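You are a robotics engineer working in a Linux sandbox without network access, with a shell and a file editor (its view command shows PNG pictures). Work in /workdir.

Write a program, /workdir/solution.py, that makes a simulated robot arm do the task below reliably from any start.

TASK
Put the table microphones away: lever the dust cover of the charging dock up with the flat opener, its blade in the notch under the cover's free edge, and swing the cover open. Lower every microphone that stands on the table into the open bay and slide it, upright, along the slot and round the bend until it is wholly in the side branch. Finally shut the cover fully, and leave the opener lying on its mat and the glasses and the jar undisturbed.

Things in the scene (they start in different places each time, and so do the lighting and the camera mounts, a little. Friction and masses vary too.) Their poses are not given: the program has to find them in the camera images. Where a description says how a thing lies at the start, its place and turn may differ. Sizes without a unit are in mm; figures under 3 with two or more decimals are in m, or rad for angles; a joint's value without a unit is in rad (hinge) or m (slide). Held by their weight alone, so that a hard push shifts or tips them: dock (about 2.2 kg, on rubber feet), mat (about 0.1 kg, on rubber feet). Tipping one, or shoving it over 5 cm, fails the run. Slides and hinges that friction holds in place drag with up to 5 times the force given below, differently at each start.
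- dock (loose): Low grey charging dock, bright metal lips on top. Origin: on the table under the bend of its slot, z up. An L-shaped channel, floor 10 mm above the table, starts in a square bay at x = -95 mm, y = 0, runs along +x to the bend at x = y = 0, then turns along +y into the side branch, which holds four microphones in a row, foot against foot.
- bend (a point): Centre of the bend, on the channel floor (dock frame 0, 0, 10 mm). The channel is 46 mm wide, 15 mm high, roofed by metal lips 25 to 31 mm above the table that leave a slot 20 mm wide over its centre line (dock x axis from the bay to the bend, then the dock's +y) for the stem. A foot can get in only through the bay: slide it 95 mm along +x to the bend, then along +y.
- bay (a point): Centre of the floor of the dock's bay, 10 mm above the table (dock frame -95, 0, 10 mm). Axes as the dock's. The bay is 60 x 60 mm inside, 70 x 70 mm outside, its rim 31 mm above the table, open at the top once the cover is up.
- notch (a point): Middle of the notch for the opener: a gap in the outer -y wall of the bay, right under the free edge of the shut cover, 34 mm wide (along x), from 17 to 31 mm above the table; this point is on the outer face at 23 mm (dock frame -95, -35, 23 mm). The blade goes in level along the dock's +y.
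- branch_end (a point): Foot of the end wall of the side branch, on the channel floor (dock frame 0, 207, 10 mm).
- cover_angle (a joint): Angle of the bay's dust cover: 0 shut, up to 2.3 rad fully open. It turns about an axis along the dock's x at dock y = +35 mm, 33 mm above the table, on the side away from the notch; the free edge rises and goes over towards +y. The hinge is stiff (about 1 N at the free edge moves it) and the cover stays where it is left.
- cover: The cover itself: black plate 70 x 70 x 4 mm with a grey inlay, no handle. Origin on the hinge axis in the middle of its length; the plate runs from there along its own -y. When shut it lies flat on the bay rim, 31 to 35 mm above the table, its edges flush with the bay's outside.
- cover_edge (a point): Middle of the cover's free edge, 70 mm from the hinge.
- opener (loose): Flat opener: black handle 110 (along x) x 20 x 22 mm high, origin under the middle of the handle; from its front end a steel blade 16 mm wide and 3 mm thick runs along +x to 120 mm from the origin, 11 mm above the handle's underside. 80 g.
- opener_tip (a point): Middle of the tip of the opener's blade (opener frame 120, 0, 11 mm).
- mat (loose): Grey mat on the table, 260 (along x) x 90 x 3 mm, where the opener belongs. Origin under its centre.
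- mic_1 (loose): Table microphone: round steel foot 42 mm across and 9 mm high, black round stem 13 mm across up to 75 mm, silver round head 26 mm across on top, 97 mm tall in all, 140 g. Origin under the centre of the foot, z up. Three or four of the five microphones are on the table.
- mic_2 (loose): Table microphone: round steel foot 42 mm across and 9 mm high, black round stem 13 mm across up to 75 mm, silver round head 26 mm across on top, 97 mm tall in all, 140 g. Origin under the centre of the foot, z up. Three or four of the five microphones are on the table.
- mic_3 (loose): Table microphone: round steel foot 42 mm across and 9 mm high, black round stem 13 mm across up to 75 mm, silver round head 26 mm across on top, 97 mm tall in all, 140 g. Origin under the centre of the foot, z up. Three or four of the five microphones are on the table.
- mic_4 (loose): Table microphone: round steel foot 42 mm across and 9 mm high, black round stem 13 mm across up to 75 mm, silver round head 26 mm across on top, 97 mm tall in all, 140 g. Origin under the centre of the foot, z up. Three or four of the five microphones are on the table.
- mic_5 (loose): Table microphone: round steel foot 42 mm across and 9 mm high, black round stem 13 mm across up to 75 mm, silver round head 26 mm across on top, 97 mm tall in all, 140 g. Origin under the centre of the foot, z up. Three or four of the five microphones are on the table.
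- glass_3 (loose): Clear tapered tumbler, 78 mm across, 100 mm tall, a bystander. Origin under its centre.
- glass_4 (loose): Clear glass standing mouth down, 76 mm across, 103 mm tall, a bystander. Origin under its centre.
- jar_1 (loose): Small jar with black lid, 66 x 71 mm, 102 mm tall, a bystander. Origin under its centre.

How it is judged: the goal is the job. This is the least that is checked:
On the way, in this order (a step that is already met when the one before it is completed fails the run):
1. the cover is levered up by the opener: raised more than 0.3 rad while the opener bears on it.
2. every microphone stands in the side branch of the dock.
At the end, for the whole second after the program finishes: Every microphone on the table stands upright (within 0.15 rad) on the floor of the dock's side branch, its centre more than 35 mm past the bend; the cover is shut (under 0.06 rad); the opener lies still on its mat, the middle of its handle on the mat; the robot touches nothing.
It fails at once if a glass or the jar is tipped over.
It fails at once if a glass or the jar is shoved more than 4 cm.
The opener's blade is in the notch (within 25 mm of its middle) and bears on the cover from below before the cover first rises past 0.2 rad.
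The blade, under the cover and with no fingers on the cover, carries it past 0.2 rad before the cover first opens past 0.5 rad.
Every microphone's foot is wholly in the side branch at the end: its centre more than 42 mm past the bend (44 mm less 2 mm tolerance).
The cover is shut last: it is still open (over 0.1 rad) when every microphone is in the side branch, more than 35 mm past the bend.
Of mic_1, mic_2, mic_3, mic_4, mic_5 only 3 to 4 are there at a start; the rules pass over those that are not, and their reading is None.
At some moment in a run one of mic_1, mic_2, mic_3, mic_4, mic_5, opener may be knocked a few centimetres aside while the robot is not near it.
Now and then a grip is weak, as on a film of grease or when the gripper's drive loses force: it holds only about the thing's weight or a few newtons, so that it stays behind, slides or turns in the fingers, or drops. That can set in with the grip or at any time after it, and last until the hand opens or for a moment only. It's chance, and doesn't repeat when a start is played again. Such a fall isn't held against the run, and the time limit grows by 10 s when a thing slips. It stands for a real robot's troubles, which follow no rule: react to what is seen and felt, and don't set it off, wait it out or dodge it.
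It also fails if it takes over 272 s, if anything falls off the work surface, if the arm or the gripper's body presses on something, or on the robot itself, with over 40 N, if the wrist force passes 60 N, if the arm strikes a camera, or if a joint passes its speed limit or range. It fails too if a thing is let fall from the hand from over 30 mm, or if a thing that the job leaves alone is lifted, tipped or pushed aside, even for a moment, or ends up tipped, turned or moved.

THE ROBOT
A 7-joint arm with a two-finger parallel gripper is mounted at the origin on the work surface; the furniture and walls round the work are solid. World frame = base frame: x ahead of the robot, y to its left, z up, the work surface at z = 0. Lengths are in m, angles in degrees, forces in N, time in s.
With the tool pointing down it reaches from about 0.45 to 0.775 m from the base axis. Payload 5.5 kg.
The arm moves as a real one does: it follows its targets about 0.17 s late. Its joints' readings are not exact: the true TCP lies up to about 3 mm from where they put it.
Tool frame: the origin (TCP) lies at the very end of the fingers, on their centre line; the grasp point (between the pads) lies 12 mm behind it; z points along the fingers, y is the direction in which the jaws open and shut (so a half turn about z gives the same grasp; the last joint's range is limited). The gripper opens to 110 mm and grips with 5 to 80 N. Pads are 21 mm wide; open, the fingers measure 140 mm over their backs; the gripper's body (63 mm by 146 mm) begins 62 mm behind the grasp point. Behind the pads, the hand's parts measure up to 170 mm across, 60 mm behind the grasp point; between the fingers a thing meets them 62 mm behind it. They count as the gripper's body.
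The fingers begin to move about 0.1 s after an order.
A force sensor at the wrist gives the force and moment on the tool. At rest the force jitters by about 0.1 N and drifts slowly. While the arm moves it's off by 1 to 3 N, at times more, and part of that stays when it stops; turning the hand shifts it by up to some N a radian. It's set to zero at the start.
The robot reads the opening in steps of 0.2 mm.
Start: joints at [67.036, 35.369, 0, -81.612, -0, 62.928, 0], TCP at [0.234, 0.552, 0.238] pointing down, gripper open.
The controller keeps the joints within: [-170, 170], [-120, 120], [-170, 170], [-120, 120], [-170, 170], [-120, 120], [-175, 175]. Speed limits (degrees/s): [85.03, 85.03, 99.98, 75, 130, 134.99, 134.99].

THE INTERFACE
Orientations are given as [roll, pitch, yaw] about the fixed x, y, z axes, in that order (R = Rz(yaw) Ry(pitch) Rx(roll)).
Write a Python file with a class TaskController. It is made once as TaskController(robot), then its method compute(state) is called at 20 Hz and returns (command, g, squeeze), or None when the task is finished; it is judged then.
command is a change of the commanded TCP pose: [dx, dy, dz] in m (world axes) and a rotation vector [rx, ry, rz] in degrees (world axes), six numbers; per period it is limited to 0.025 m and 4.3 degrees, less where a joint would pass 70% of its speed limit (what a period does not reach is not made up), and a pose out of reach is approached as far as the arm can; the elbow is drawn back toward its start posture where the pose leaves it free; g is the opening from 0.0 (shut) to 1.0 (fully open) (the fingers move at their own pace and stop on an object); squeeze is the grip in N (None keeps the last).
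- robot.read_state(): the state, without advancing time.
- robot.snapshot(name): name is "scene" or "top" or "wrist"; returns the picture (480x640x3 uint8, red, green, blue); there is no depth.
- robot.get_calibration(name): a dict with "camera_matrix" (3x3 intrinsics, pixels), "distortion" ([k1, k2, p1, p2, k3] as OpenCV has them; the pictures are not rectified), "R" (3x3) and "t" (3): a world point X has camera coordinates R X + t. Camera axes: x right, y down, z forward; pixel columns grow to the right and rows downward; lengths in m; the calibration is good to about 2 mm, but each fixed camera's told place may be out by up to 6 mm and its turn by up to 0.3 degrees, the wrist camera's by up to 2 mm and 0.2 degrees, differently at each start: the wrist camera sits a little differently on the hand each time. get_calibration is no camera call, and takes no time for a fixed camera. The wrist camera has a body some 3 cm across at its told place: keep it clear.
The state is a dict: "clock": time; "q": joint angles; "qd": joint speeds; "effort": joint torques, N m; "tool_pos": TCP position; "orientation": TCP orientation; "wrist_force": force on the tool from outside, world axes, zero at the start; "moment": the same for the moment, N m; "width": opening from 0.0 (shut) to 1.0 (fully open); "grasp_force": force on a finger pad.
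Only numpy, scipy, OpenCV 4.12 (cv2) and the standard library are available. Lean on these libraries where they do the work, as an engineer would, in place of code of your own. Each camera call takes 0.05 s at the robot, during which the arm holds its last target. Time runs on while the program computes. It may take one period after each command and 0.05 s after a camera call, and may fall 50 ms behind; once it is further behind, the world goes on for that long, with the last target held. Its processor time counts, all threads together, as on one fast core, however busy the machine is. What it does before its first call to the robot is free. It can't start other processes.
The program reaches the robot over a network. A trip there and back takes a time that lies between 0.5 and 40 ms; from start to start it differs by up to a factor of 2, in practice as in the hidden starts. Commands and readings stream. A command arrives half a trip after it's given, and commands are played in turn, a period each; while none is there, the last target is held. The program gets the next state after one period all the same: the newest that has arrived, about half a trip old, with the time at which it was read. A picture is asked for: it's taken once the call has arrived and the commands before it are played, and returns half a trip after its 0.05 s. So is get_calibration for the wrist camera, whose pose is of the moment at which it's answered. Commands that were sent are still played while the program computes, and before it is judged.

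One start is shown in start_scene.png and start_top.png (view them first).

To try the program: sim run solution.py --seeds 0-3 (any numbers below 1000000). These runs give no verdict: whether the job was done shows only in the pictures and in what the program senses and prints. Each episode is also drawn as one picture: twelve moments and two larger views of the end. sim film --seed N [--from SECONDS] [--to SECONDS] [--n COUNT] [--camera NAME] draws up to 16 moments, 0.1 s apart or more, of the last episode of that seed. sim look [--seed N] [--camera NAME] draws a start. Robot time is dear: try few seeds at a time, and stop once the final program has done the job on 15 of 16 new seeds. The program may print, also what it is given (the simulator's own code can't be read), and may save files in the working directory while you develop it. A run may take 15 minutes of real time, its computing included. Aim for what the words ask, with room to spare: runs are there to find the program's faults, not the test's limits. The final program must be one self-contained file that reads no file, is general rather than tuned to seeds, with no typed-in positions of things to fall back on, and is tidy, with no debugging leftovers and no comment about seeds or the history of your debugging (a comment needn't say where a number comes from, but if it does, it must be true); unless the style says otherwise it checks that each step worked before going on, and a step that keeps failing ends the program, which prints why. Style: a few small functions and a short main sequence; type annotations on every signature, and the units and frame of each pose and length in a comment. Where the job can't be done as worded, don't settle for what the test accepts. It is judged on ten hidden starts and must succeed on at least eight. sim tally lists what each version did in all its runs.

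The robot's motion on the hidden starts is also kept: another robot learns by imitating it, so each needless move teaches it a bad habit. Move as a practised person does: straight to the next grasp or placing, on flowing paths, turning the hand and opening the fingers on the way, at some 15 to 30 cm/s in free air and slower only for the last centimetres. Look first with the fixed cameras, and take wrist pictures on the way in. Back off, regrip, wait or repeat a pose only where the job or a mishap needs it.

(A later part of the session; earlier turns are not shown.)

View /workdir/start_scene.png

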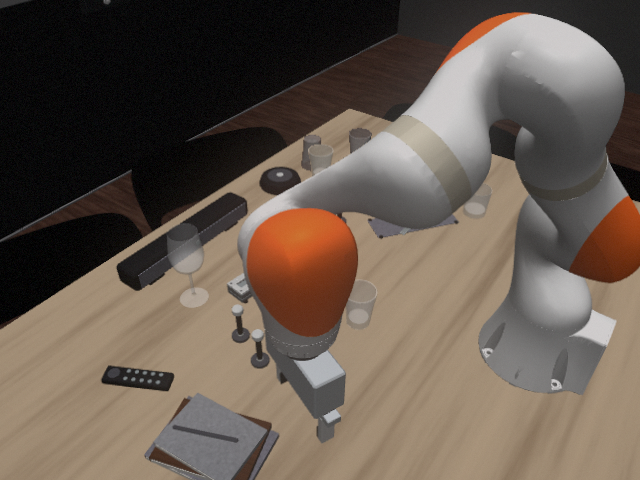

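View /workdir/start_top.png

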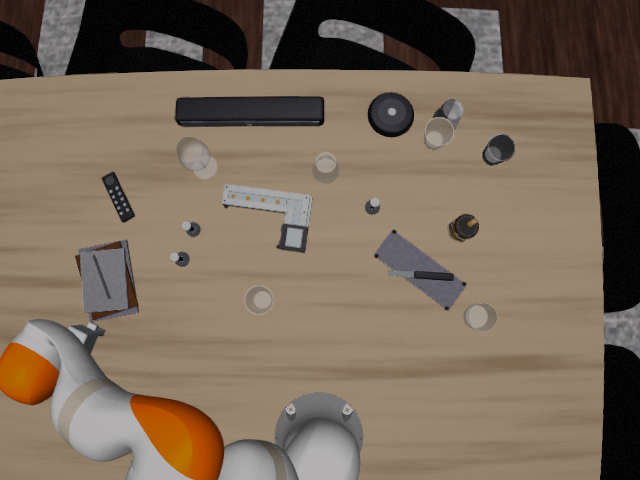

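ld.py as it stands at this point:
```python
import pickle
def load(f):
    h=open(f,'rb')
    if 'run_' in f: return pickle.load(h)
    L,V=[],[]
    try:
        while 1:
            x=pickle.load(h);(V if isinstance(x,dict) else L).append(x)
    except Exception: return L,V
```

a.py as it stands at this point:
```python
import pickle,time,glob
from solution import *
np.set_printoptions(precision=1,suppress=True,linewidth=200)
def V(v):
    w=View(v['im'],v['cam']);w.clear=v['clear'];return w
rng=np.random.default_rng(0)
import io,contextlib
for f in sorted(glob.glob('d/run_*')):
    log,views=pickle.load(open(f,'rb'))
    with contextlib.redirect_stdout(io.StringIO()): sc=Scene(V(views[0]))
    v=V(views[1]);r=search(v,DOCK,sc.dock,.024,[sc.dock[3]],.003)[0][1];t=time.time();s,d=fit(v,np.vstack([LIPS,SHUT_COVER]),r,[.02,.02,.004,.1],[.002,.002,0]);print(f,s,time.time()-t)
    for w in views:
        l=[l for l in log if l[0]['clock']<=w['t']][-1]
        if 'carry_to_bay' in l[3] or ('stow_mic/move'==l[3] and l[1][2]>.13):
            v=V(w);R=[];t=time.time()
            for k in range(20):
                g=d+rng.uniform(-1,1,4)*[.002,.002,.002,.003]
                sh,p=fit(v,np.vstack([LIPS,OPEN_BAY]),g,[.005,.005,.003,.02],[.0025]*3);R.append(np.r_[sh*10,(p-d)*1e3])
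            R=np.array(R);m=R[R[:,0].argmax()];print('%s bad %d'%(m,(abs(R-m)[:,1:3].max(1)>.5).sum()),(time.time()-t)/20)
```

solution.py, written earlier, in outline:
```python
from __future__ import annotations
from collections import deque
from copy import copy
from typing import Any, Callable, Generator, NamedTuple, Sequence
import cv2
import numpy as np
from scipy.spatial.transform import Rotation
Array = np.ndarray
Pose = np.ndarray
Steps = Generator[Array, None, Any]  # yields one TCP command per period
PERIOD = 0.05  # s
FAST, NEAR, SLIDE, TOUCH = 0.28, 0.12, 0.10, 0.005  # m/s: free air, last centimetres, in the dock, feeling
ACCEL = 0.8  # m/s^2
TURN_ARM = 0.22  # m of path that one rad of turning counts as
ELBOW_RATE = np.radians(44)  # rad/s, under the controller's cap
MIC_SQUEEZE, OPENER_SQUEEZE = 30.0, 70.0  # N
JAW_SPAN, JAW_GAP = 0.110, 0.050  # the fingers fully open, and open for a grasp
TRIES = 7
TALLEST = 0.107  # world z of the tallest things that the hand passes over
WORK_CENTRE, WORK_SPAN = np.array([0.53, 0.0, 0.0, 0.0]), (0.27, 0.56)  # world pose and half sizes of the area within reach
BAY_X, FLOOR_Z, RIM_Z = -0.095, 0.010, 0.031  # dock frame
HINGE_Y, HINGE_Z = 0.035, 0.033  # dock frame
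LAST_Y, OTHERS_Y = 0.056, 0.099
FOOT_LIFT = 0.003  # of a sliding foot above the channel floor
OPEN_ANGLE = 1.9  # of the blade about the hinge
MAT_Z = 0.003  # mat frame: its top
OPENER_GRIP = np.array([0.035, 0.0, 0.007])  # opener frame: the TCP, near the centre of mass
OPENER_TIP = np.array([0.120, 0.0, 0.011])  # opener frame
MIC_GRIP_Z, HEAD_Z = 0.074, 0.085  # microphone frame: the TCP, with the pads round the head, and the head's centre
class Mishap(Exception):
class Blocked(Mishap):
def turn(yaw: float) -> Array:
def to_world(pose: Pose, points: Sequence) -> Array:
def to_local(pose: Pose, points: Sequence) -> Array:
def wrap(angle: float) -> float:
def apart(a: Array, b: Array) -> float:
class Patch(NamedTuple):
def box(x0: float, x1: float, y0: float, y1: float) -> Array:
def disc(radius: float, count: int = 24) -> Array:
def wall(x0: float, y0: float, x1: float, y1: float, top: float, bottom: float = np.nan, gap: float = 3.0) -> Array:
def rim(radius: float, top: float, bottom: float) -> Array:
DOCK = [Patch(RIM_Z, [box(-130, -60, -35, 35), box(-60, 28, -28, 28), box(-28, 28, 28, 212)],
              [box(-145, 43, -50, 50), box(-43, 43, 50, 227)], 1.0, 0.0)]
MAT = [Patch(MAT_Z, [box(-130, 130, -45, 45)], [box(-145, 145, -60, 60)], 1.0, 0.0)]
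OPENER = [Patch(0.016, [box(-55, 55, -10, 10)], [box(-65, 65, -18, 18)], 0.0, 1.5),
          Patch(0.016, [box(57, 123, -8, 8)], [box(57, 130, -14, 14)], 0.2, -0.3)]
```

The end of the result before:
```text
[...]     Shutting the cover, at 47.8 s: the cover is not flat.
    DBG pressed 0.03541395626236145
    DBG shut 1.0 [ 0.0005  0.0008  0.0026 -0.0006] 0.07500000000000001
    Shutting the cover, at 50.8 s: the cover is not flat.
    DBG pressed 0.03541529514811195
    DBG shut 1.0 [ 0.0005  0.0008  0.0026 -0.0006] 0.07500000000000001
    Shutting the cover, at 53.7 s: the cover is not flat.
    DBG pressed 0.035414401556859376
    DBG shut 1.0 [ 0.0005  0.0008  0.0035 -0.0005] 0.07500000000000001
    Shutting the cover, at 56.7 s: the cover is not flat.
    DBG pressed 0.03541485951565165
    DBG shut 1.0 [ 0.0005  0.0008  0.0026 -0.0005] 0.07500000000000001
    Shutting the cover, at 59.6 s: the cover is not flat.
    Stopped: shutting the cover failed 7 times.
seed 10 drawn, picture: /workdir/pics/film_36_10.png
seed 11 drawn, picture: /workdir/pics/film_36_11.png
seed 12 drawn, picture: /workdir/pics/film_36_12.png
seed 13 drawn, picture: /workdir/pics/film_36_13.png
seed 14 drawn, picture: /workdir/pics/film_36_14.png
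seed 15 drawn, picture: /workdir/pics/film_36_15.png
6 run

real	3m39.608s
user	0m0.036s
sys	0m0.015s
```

```bash
cd /workdir; cat > a.py <<'E'
from ld import load
from solution import *
np.set_printoptions(precision=4,suppress=True,linewidth=200)
def V(v):
    w=View(v['im'],v['cam']);w.clear=v['clear'];return w
I=[]
for f in ('407814256082','506148549739'):
    log,views=load(f'd/rec_{f}.pkl');sc=Scene(V(views[0]));v=V(views[1])
    s,r=search(v,DOCK,sc.dock,.024,[sc.dock[3]],.003)[0];O=np.vstack([LIPS,SHUT_COVER]);s2,d=fit(v,O,r,[.02,.02,.004,.1],[.002,.002,0]);print(s,r,s2,d)
    print(fit(v,O,r,[.02,.02,.004,.1],[.005,.005,0.004]))
    for p in(r,d):
        im=cv2.resize(views[1]['im'][...,::-1],None,fx=2,fy=2)
        for u in v.project(to_world(p,O[:,:3]))[0]:cv2.circle(im,(u*2+.5).round().astype(int),1,(0,0,255),-1)
        I.append(im[:760,380:])
cv2.imwrite('m.png',np.vstack([np.hstack(I[:2]),np.hstack(I[2:])]))
E
python3 a.py
```

View /workdir/m.png

```text
DBG scene 0.8572419881820679 0.9227085709571838 1.160727620124817 [1.05, 1.02, 0.98, 0.67]
0.6855652928352356 [ 0.635   0.06    0.     -0.1745] 0.7355072463768116 [ 0.6372  0.0551 -0.0008 -0.1875]
(np.float64(0.7318840579710145), array([ 0.6372,  0.0551, -0.0008, -0.1875]))
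DBG scene 0.8560356497764587 0.9043658375740051 0.709441065788269 [0.98, 0.97, 0.92, 0.5]
0.7229179739952087 [ 0.613   0.07    0.     -0.1745] 0.6807692307692308 [ 0.614   0.0676  0.0007 -0.1789]
(np.float64(0.6730769230769231), array([ 0.614 ,  0.0677,  0.0009, -0.1784]))
```

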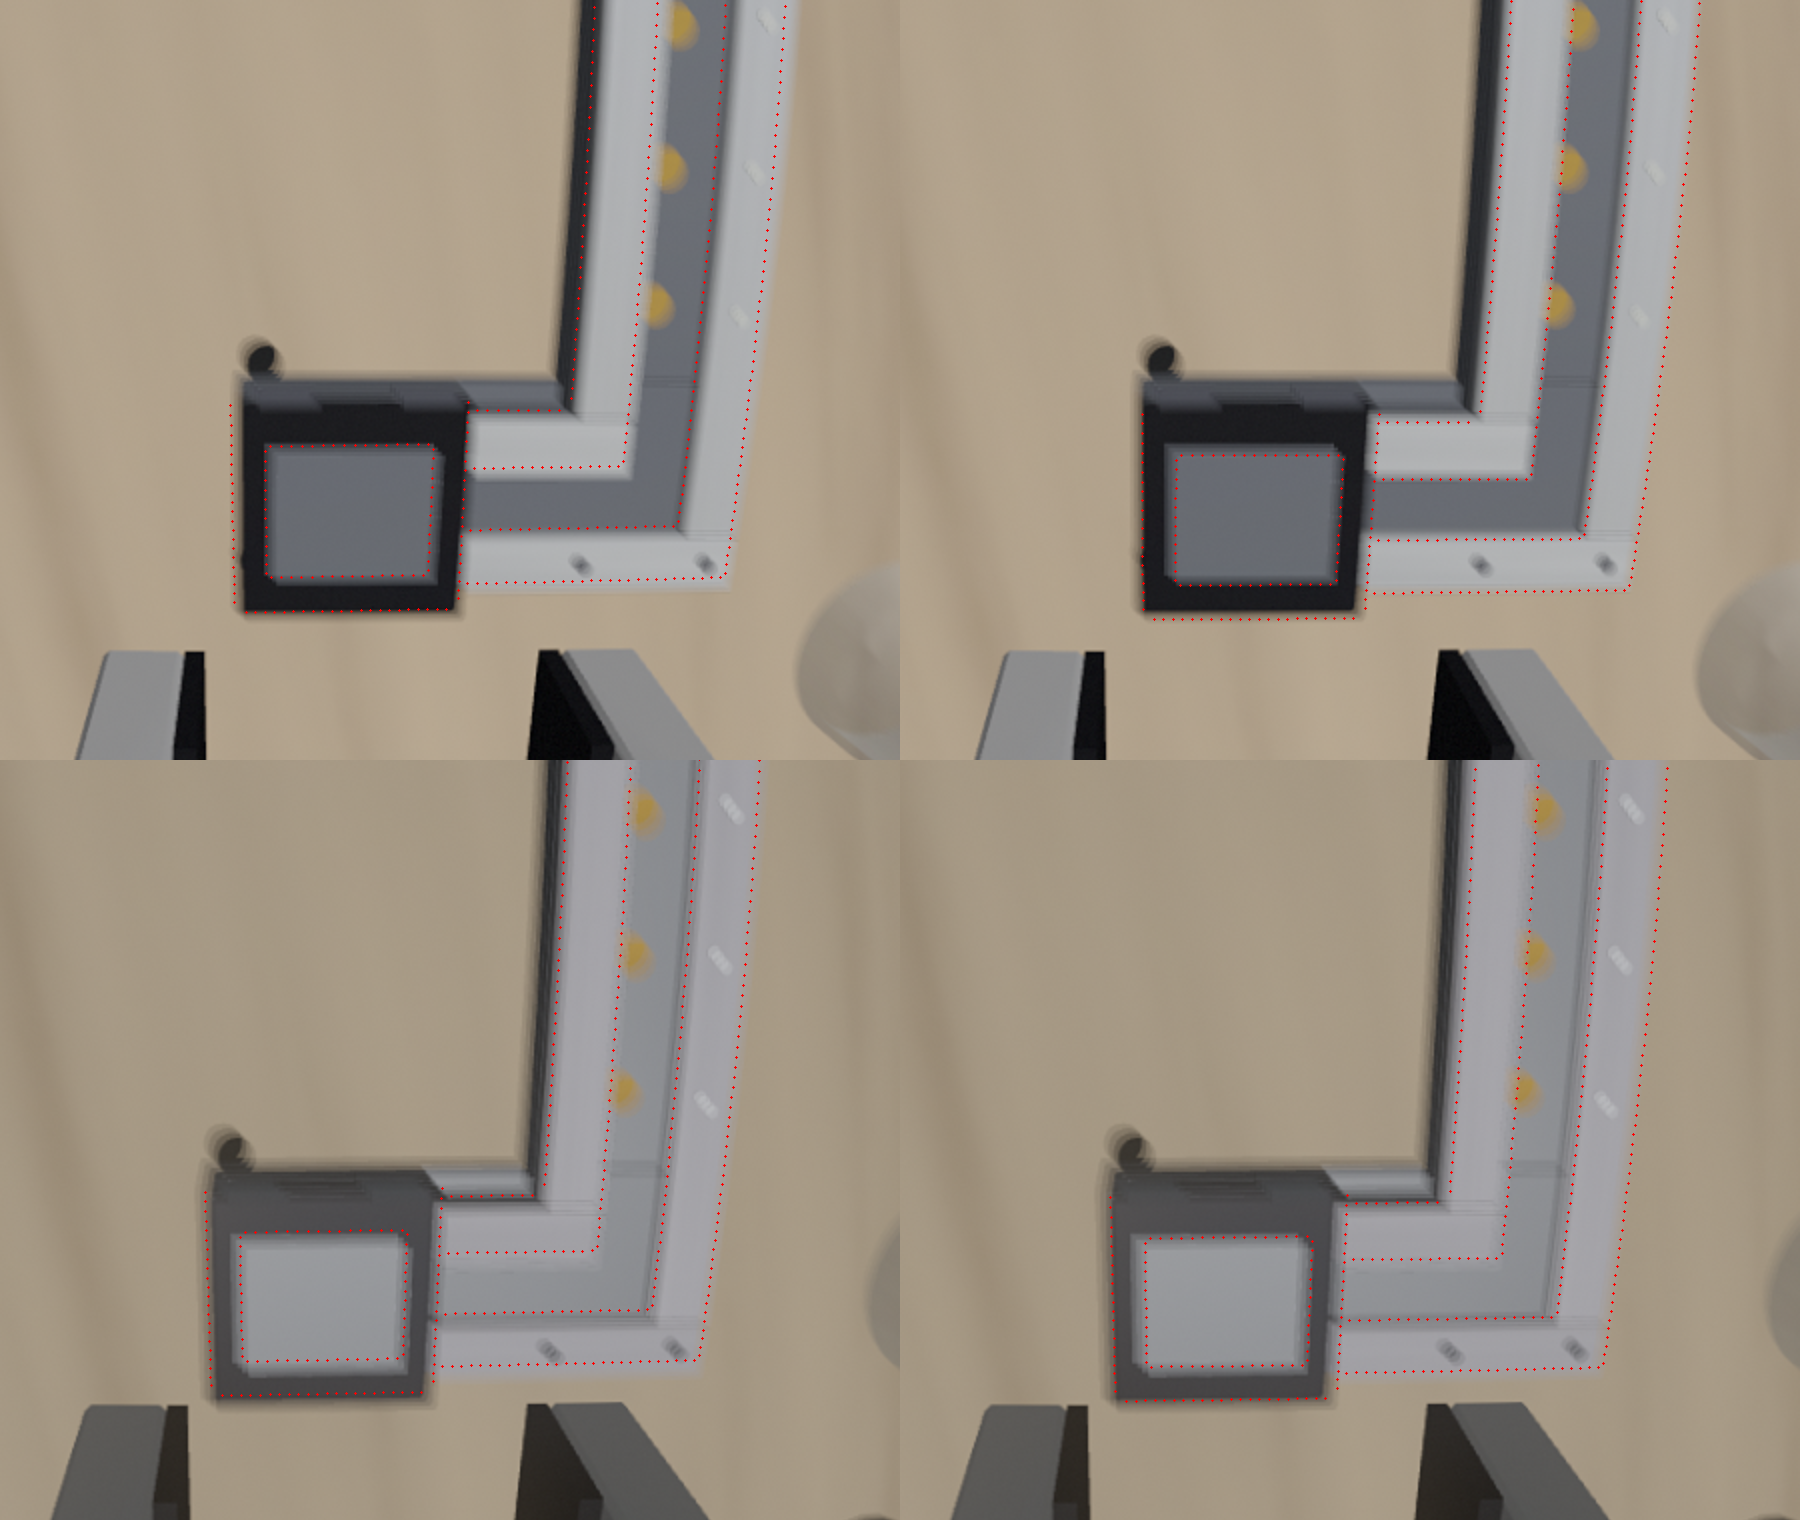

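```bash
cd /workdir; cat > a.py <<'E'
from ld import load
from solution import *
import glob,io,contextlib
np.set_printoptions(precision=1,suppress=True,linewidth=200)
def V(v):
    w=View(v['im'],v['cam']);w.clear=v['clear'];return w
O=np.vstack([LIPS,OPEN_BAY])
for f in sorted(glob.glob('d/run_1*')+glob.glob('d/rec_[459]*')):
    log,views=load(f)
    with contextlib.redirect_stdout(io.StringIO()):sc=Scene(V(views[0]))
    v=V(views[1]);r=search(v,DOCK,sc.dock,.024,[sc.dock[3]],.003)[0][1];s,d=fit(v,np.vstack([LIPS,SHUT_COVER]),r,[.02,.02,.004,.1],[.002,.002,0]);print(f,round(s,2));sc.dock=d
    T=np.array([l[0]['clock'] for l in log]);out=[]
    for w in views[2:]:
        l=log[np.abs(T-w['t']).argmin()];v=V(w)
        if w['cam']['camera_matrix'][0,0]>550: continue
        if 'lever_cover/wait' in l[3] or 'carry_to_bay' in l[3]:
            with contextlib.redirect_stdout(io.StringIO()):sc.track_dock(v)
            s,p=fit(v,O,sc.dock,[.005,.005,.003,.02],[.0025]*3);print('  ',l[3][-18:],round(s,2),(p-d)*1e3,round(cover_angle(v,p),2))
        if 'stow_mic/release' in l[3]:
            g=np.r_[l[1][:2],sc.table+FLOOR_Z,sc.dock[3]];s,p=fit(v,HEAD,g,[.004,.004,1e-4,1e-4],[0,.004,0]);print('   head',round(s,2),to_local(sc.dock,p[:3])*1e3)
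E
python3 a.py
```

```text
d/rec_407814256082.pkl 0.74
   r/lever_cover/wait 1.0 [-3.   5.4  1.4  0.3] 1.8
   /carry_to_bay/move 0.99 [-2.9  4.6  0.6 -1.7] 1.9
   /carry_to_bay/move 0.95 [-3.   3.9  0.5 -1. ] 1.88
   /carry_to_bay/move 0.93 [-2.7  4.   0.5 -0.7] 1.88
d/rec_408346759656.pkl 1.0
   r/lever_cover/wait 1.0 [-1.1  2.7  1.  -0.1] 1.85
   /carry_to_bay/move 1.0 [-1.3  2.1  1.1 -0.5] 1.88
   /carry_to_bay/move 0.94 [-1.4  1.8 -0.1 -0.6] 1.85
   /carry_to_bay/move 0.94 [-1.3  2.   1.2 -1. ] 1.88
d/rec_408829432870.pkl 0.98
   r/lever_cover/wait 1.0 [-1.3  2.4  0.7 -0.1] 1.83
   /carry_to_bay/move 1.0 [-1.5  2.4 -0.3 -0.5] 1.9
   /carry_to_bay/move 0.94 [-1.6  2.1  1.  -0.4] 1.88
   /carry_to_bay/move 0.94 [-1.5  2.1  1.  -0.4] 1.88
   /carry_to_bay/move 0.94 [-1.5  1.9 -0.3 -0.2] 1.88
d/rec_408851522860.pkl 1.0
   r/lever_cover/wait 1.0 [-0.2  0.2  0.7  0.8] 1.9
   /carry_to_bay/move 1.0 [-0.2  0.3  1.1  0.4] 1.95
   /carry_to_bay/move 0.96 [-0.3  0.1  1.   0.6] 1.95
   /carry_to_bay/move 0.93 [-0.2  0.3  1.1  0.6] 1.95
   /carry_to_bay/move 0.95 [-0.1  0.1  1.   0.6] 1.95
d/rec_496669601151.pkl 1.0
   r/lever_cover/wait 1.0 [-1.   2.6  1.1 -1.5] 1.85
   /carry_to_bay/move 1.0 [-1.7  2.3 -0.1 -1.8] 1.88
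   /carry_to_bay/move 0.96 [-1.3  2.   1.2 -2.3] 1.88
   /carry_to_bay/move 0.96 [-1.3  2.1  1.2 -2.6] 1.88
   /carry_to_bay/move 0.94 [-1.4  2.1  1.1 -2.4] 1.88
d/rec_506148549739.pkl 0.68
   r/lever_cover/wait 1.0 [-5.5  4.7  1.4 -3.7] 1.83
   /carry_to_bay/move 0.95 [-6.2  4.6  0.2 -3.4] 1.9
   /carry_to_bay/move 0.93 [-5.5  3.6  0.6 -2.8] 1.88
   /carry_to_bay/move 0.95 [-5.7  3.5  0.6 -2.9] 1.88
d/rec_927049701164.pkl 0.98
   r/lever_cover/wait 1.0 [-0.2  0.9  0.5  0.6] 1.9
   /carry_to_bay/move 1.0 [0.  0.6 1.3 1.4] 1.95
   /carry_to_bay/move 0.99 [-0.2  0.3  1.2  0.3] 1.95
   /carry_to_bay/move 0.94 [-0.6  0.5  1.1 -0.1] 1.95
   /carry_to_bay/move 0.93 [-0.4  0.3  1.1  0.3] 1.95
d/rec_927943171358.pkl 0.98
   r/lever_cover/wait 1.0 [-1.   3.   0.6 -0.6] 1.85
   /carry_to_bay/move 1.0 [-1.3  2.6 -0.3 -1.3] 1.88
   /carry_to_bay/move 0.99 [-1.3  2.3 -0.2 -1. ] 1.88
   /carry_to_bay/move 0.95 [-1.1  2.7 -0.1 -0.7] 1.88
   /carry_to_bay/move 0.94 [-1.2  2.4 -0.1 -1. ] 1.88
   /carry_to_bay/move 0.94 [-1.3  2.1 -0.3 -1.1] 1.88
   /carry_to_bay/move 0.95 [-1.3  2.3  1.1 -0.8] 1.88
d/run_116477784131.pkl 0.98
   r/lever_cover/wait 1.0 [-0.1  0.6  0.6  0.1] 1.9
   /carry_to_bay/move 0.99 [-0.1 -0.1  2.3  0.2] 1.95
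   head 0.87 [ 0.4 97.7 10. ]
   /carry_to_bay/move 0.94 [-0.3  0.6  2.3  0.3] 1.95
   head 0.8 [ 0.4 96.9 10. ]
   /carry_to_bay/move 0.95 [-0.2  0.2  0.9  0.4] 1.95
   head 0.87 [ 0.1 55.  10. ]
d/run_141608696887.pkl 0.97
   r/lever_cover/wait 1.0 [-1.2  3.1  1.  -1. ] 1.85
   /carry_to_bay/move 1.0 [-1.4  2.2  1.2 -1.1] 1.85
   head 0.9 [-0.1 97.6 10. ]
   /carry_to_bay/move 0.93 [-1.4  2.  -0.2 -1.4] 1.85
   head 0.85 [ 0.  96.6 10. ]
   /carry_to_bay/move 0.94 [-1.4  1.8 -0.3 -1.4] 1.85
   head 0.78 [ 0.1 54.1 10. ]
d/run_148440693244.pkl 0.94
   r/lever_cover/wait 1.0 [-0.5  1.9  0.9  0.1] 1.83
   /carry_to_bay/move 1.0 [-0.6  1.6  0.6  0.6] 1.9
   head 0.78 [-0.5 97.5 10. ]
   /carry_to_bay/move 0.93 [-0.6  1.3  0.6  0.4] 1.9
   head 0.77 [-0.5 96.6 10. ]
   /carry_to_bay/move 0.94 [-0.6  1.2  0.6  0.3] 1.9
   head 0.75 [-0.2 95.2 10. ]
   /carry_to_bay/move 0.94 [-0.6  1.3  0.5  0.2] 1.9
   head 0.82 [-0.7 53.3 10. ]
```

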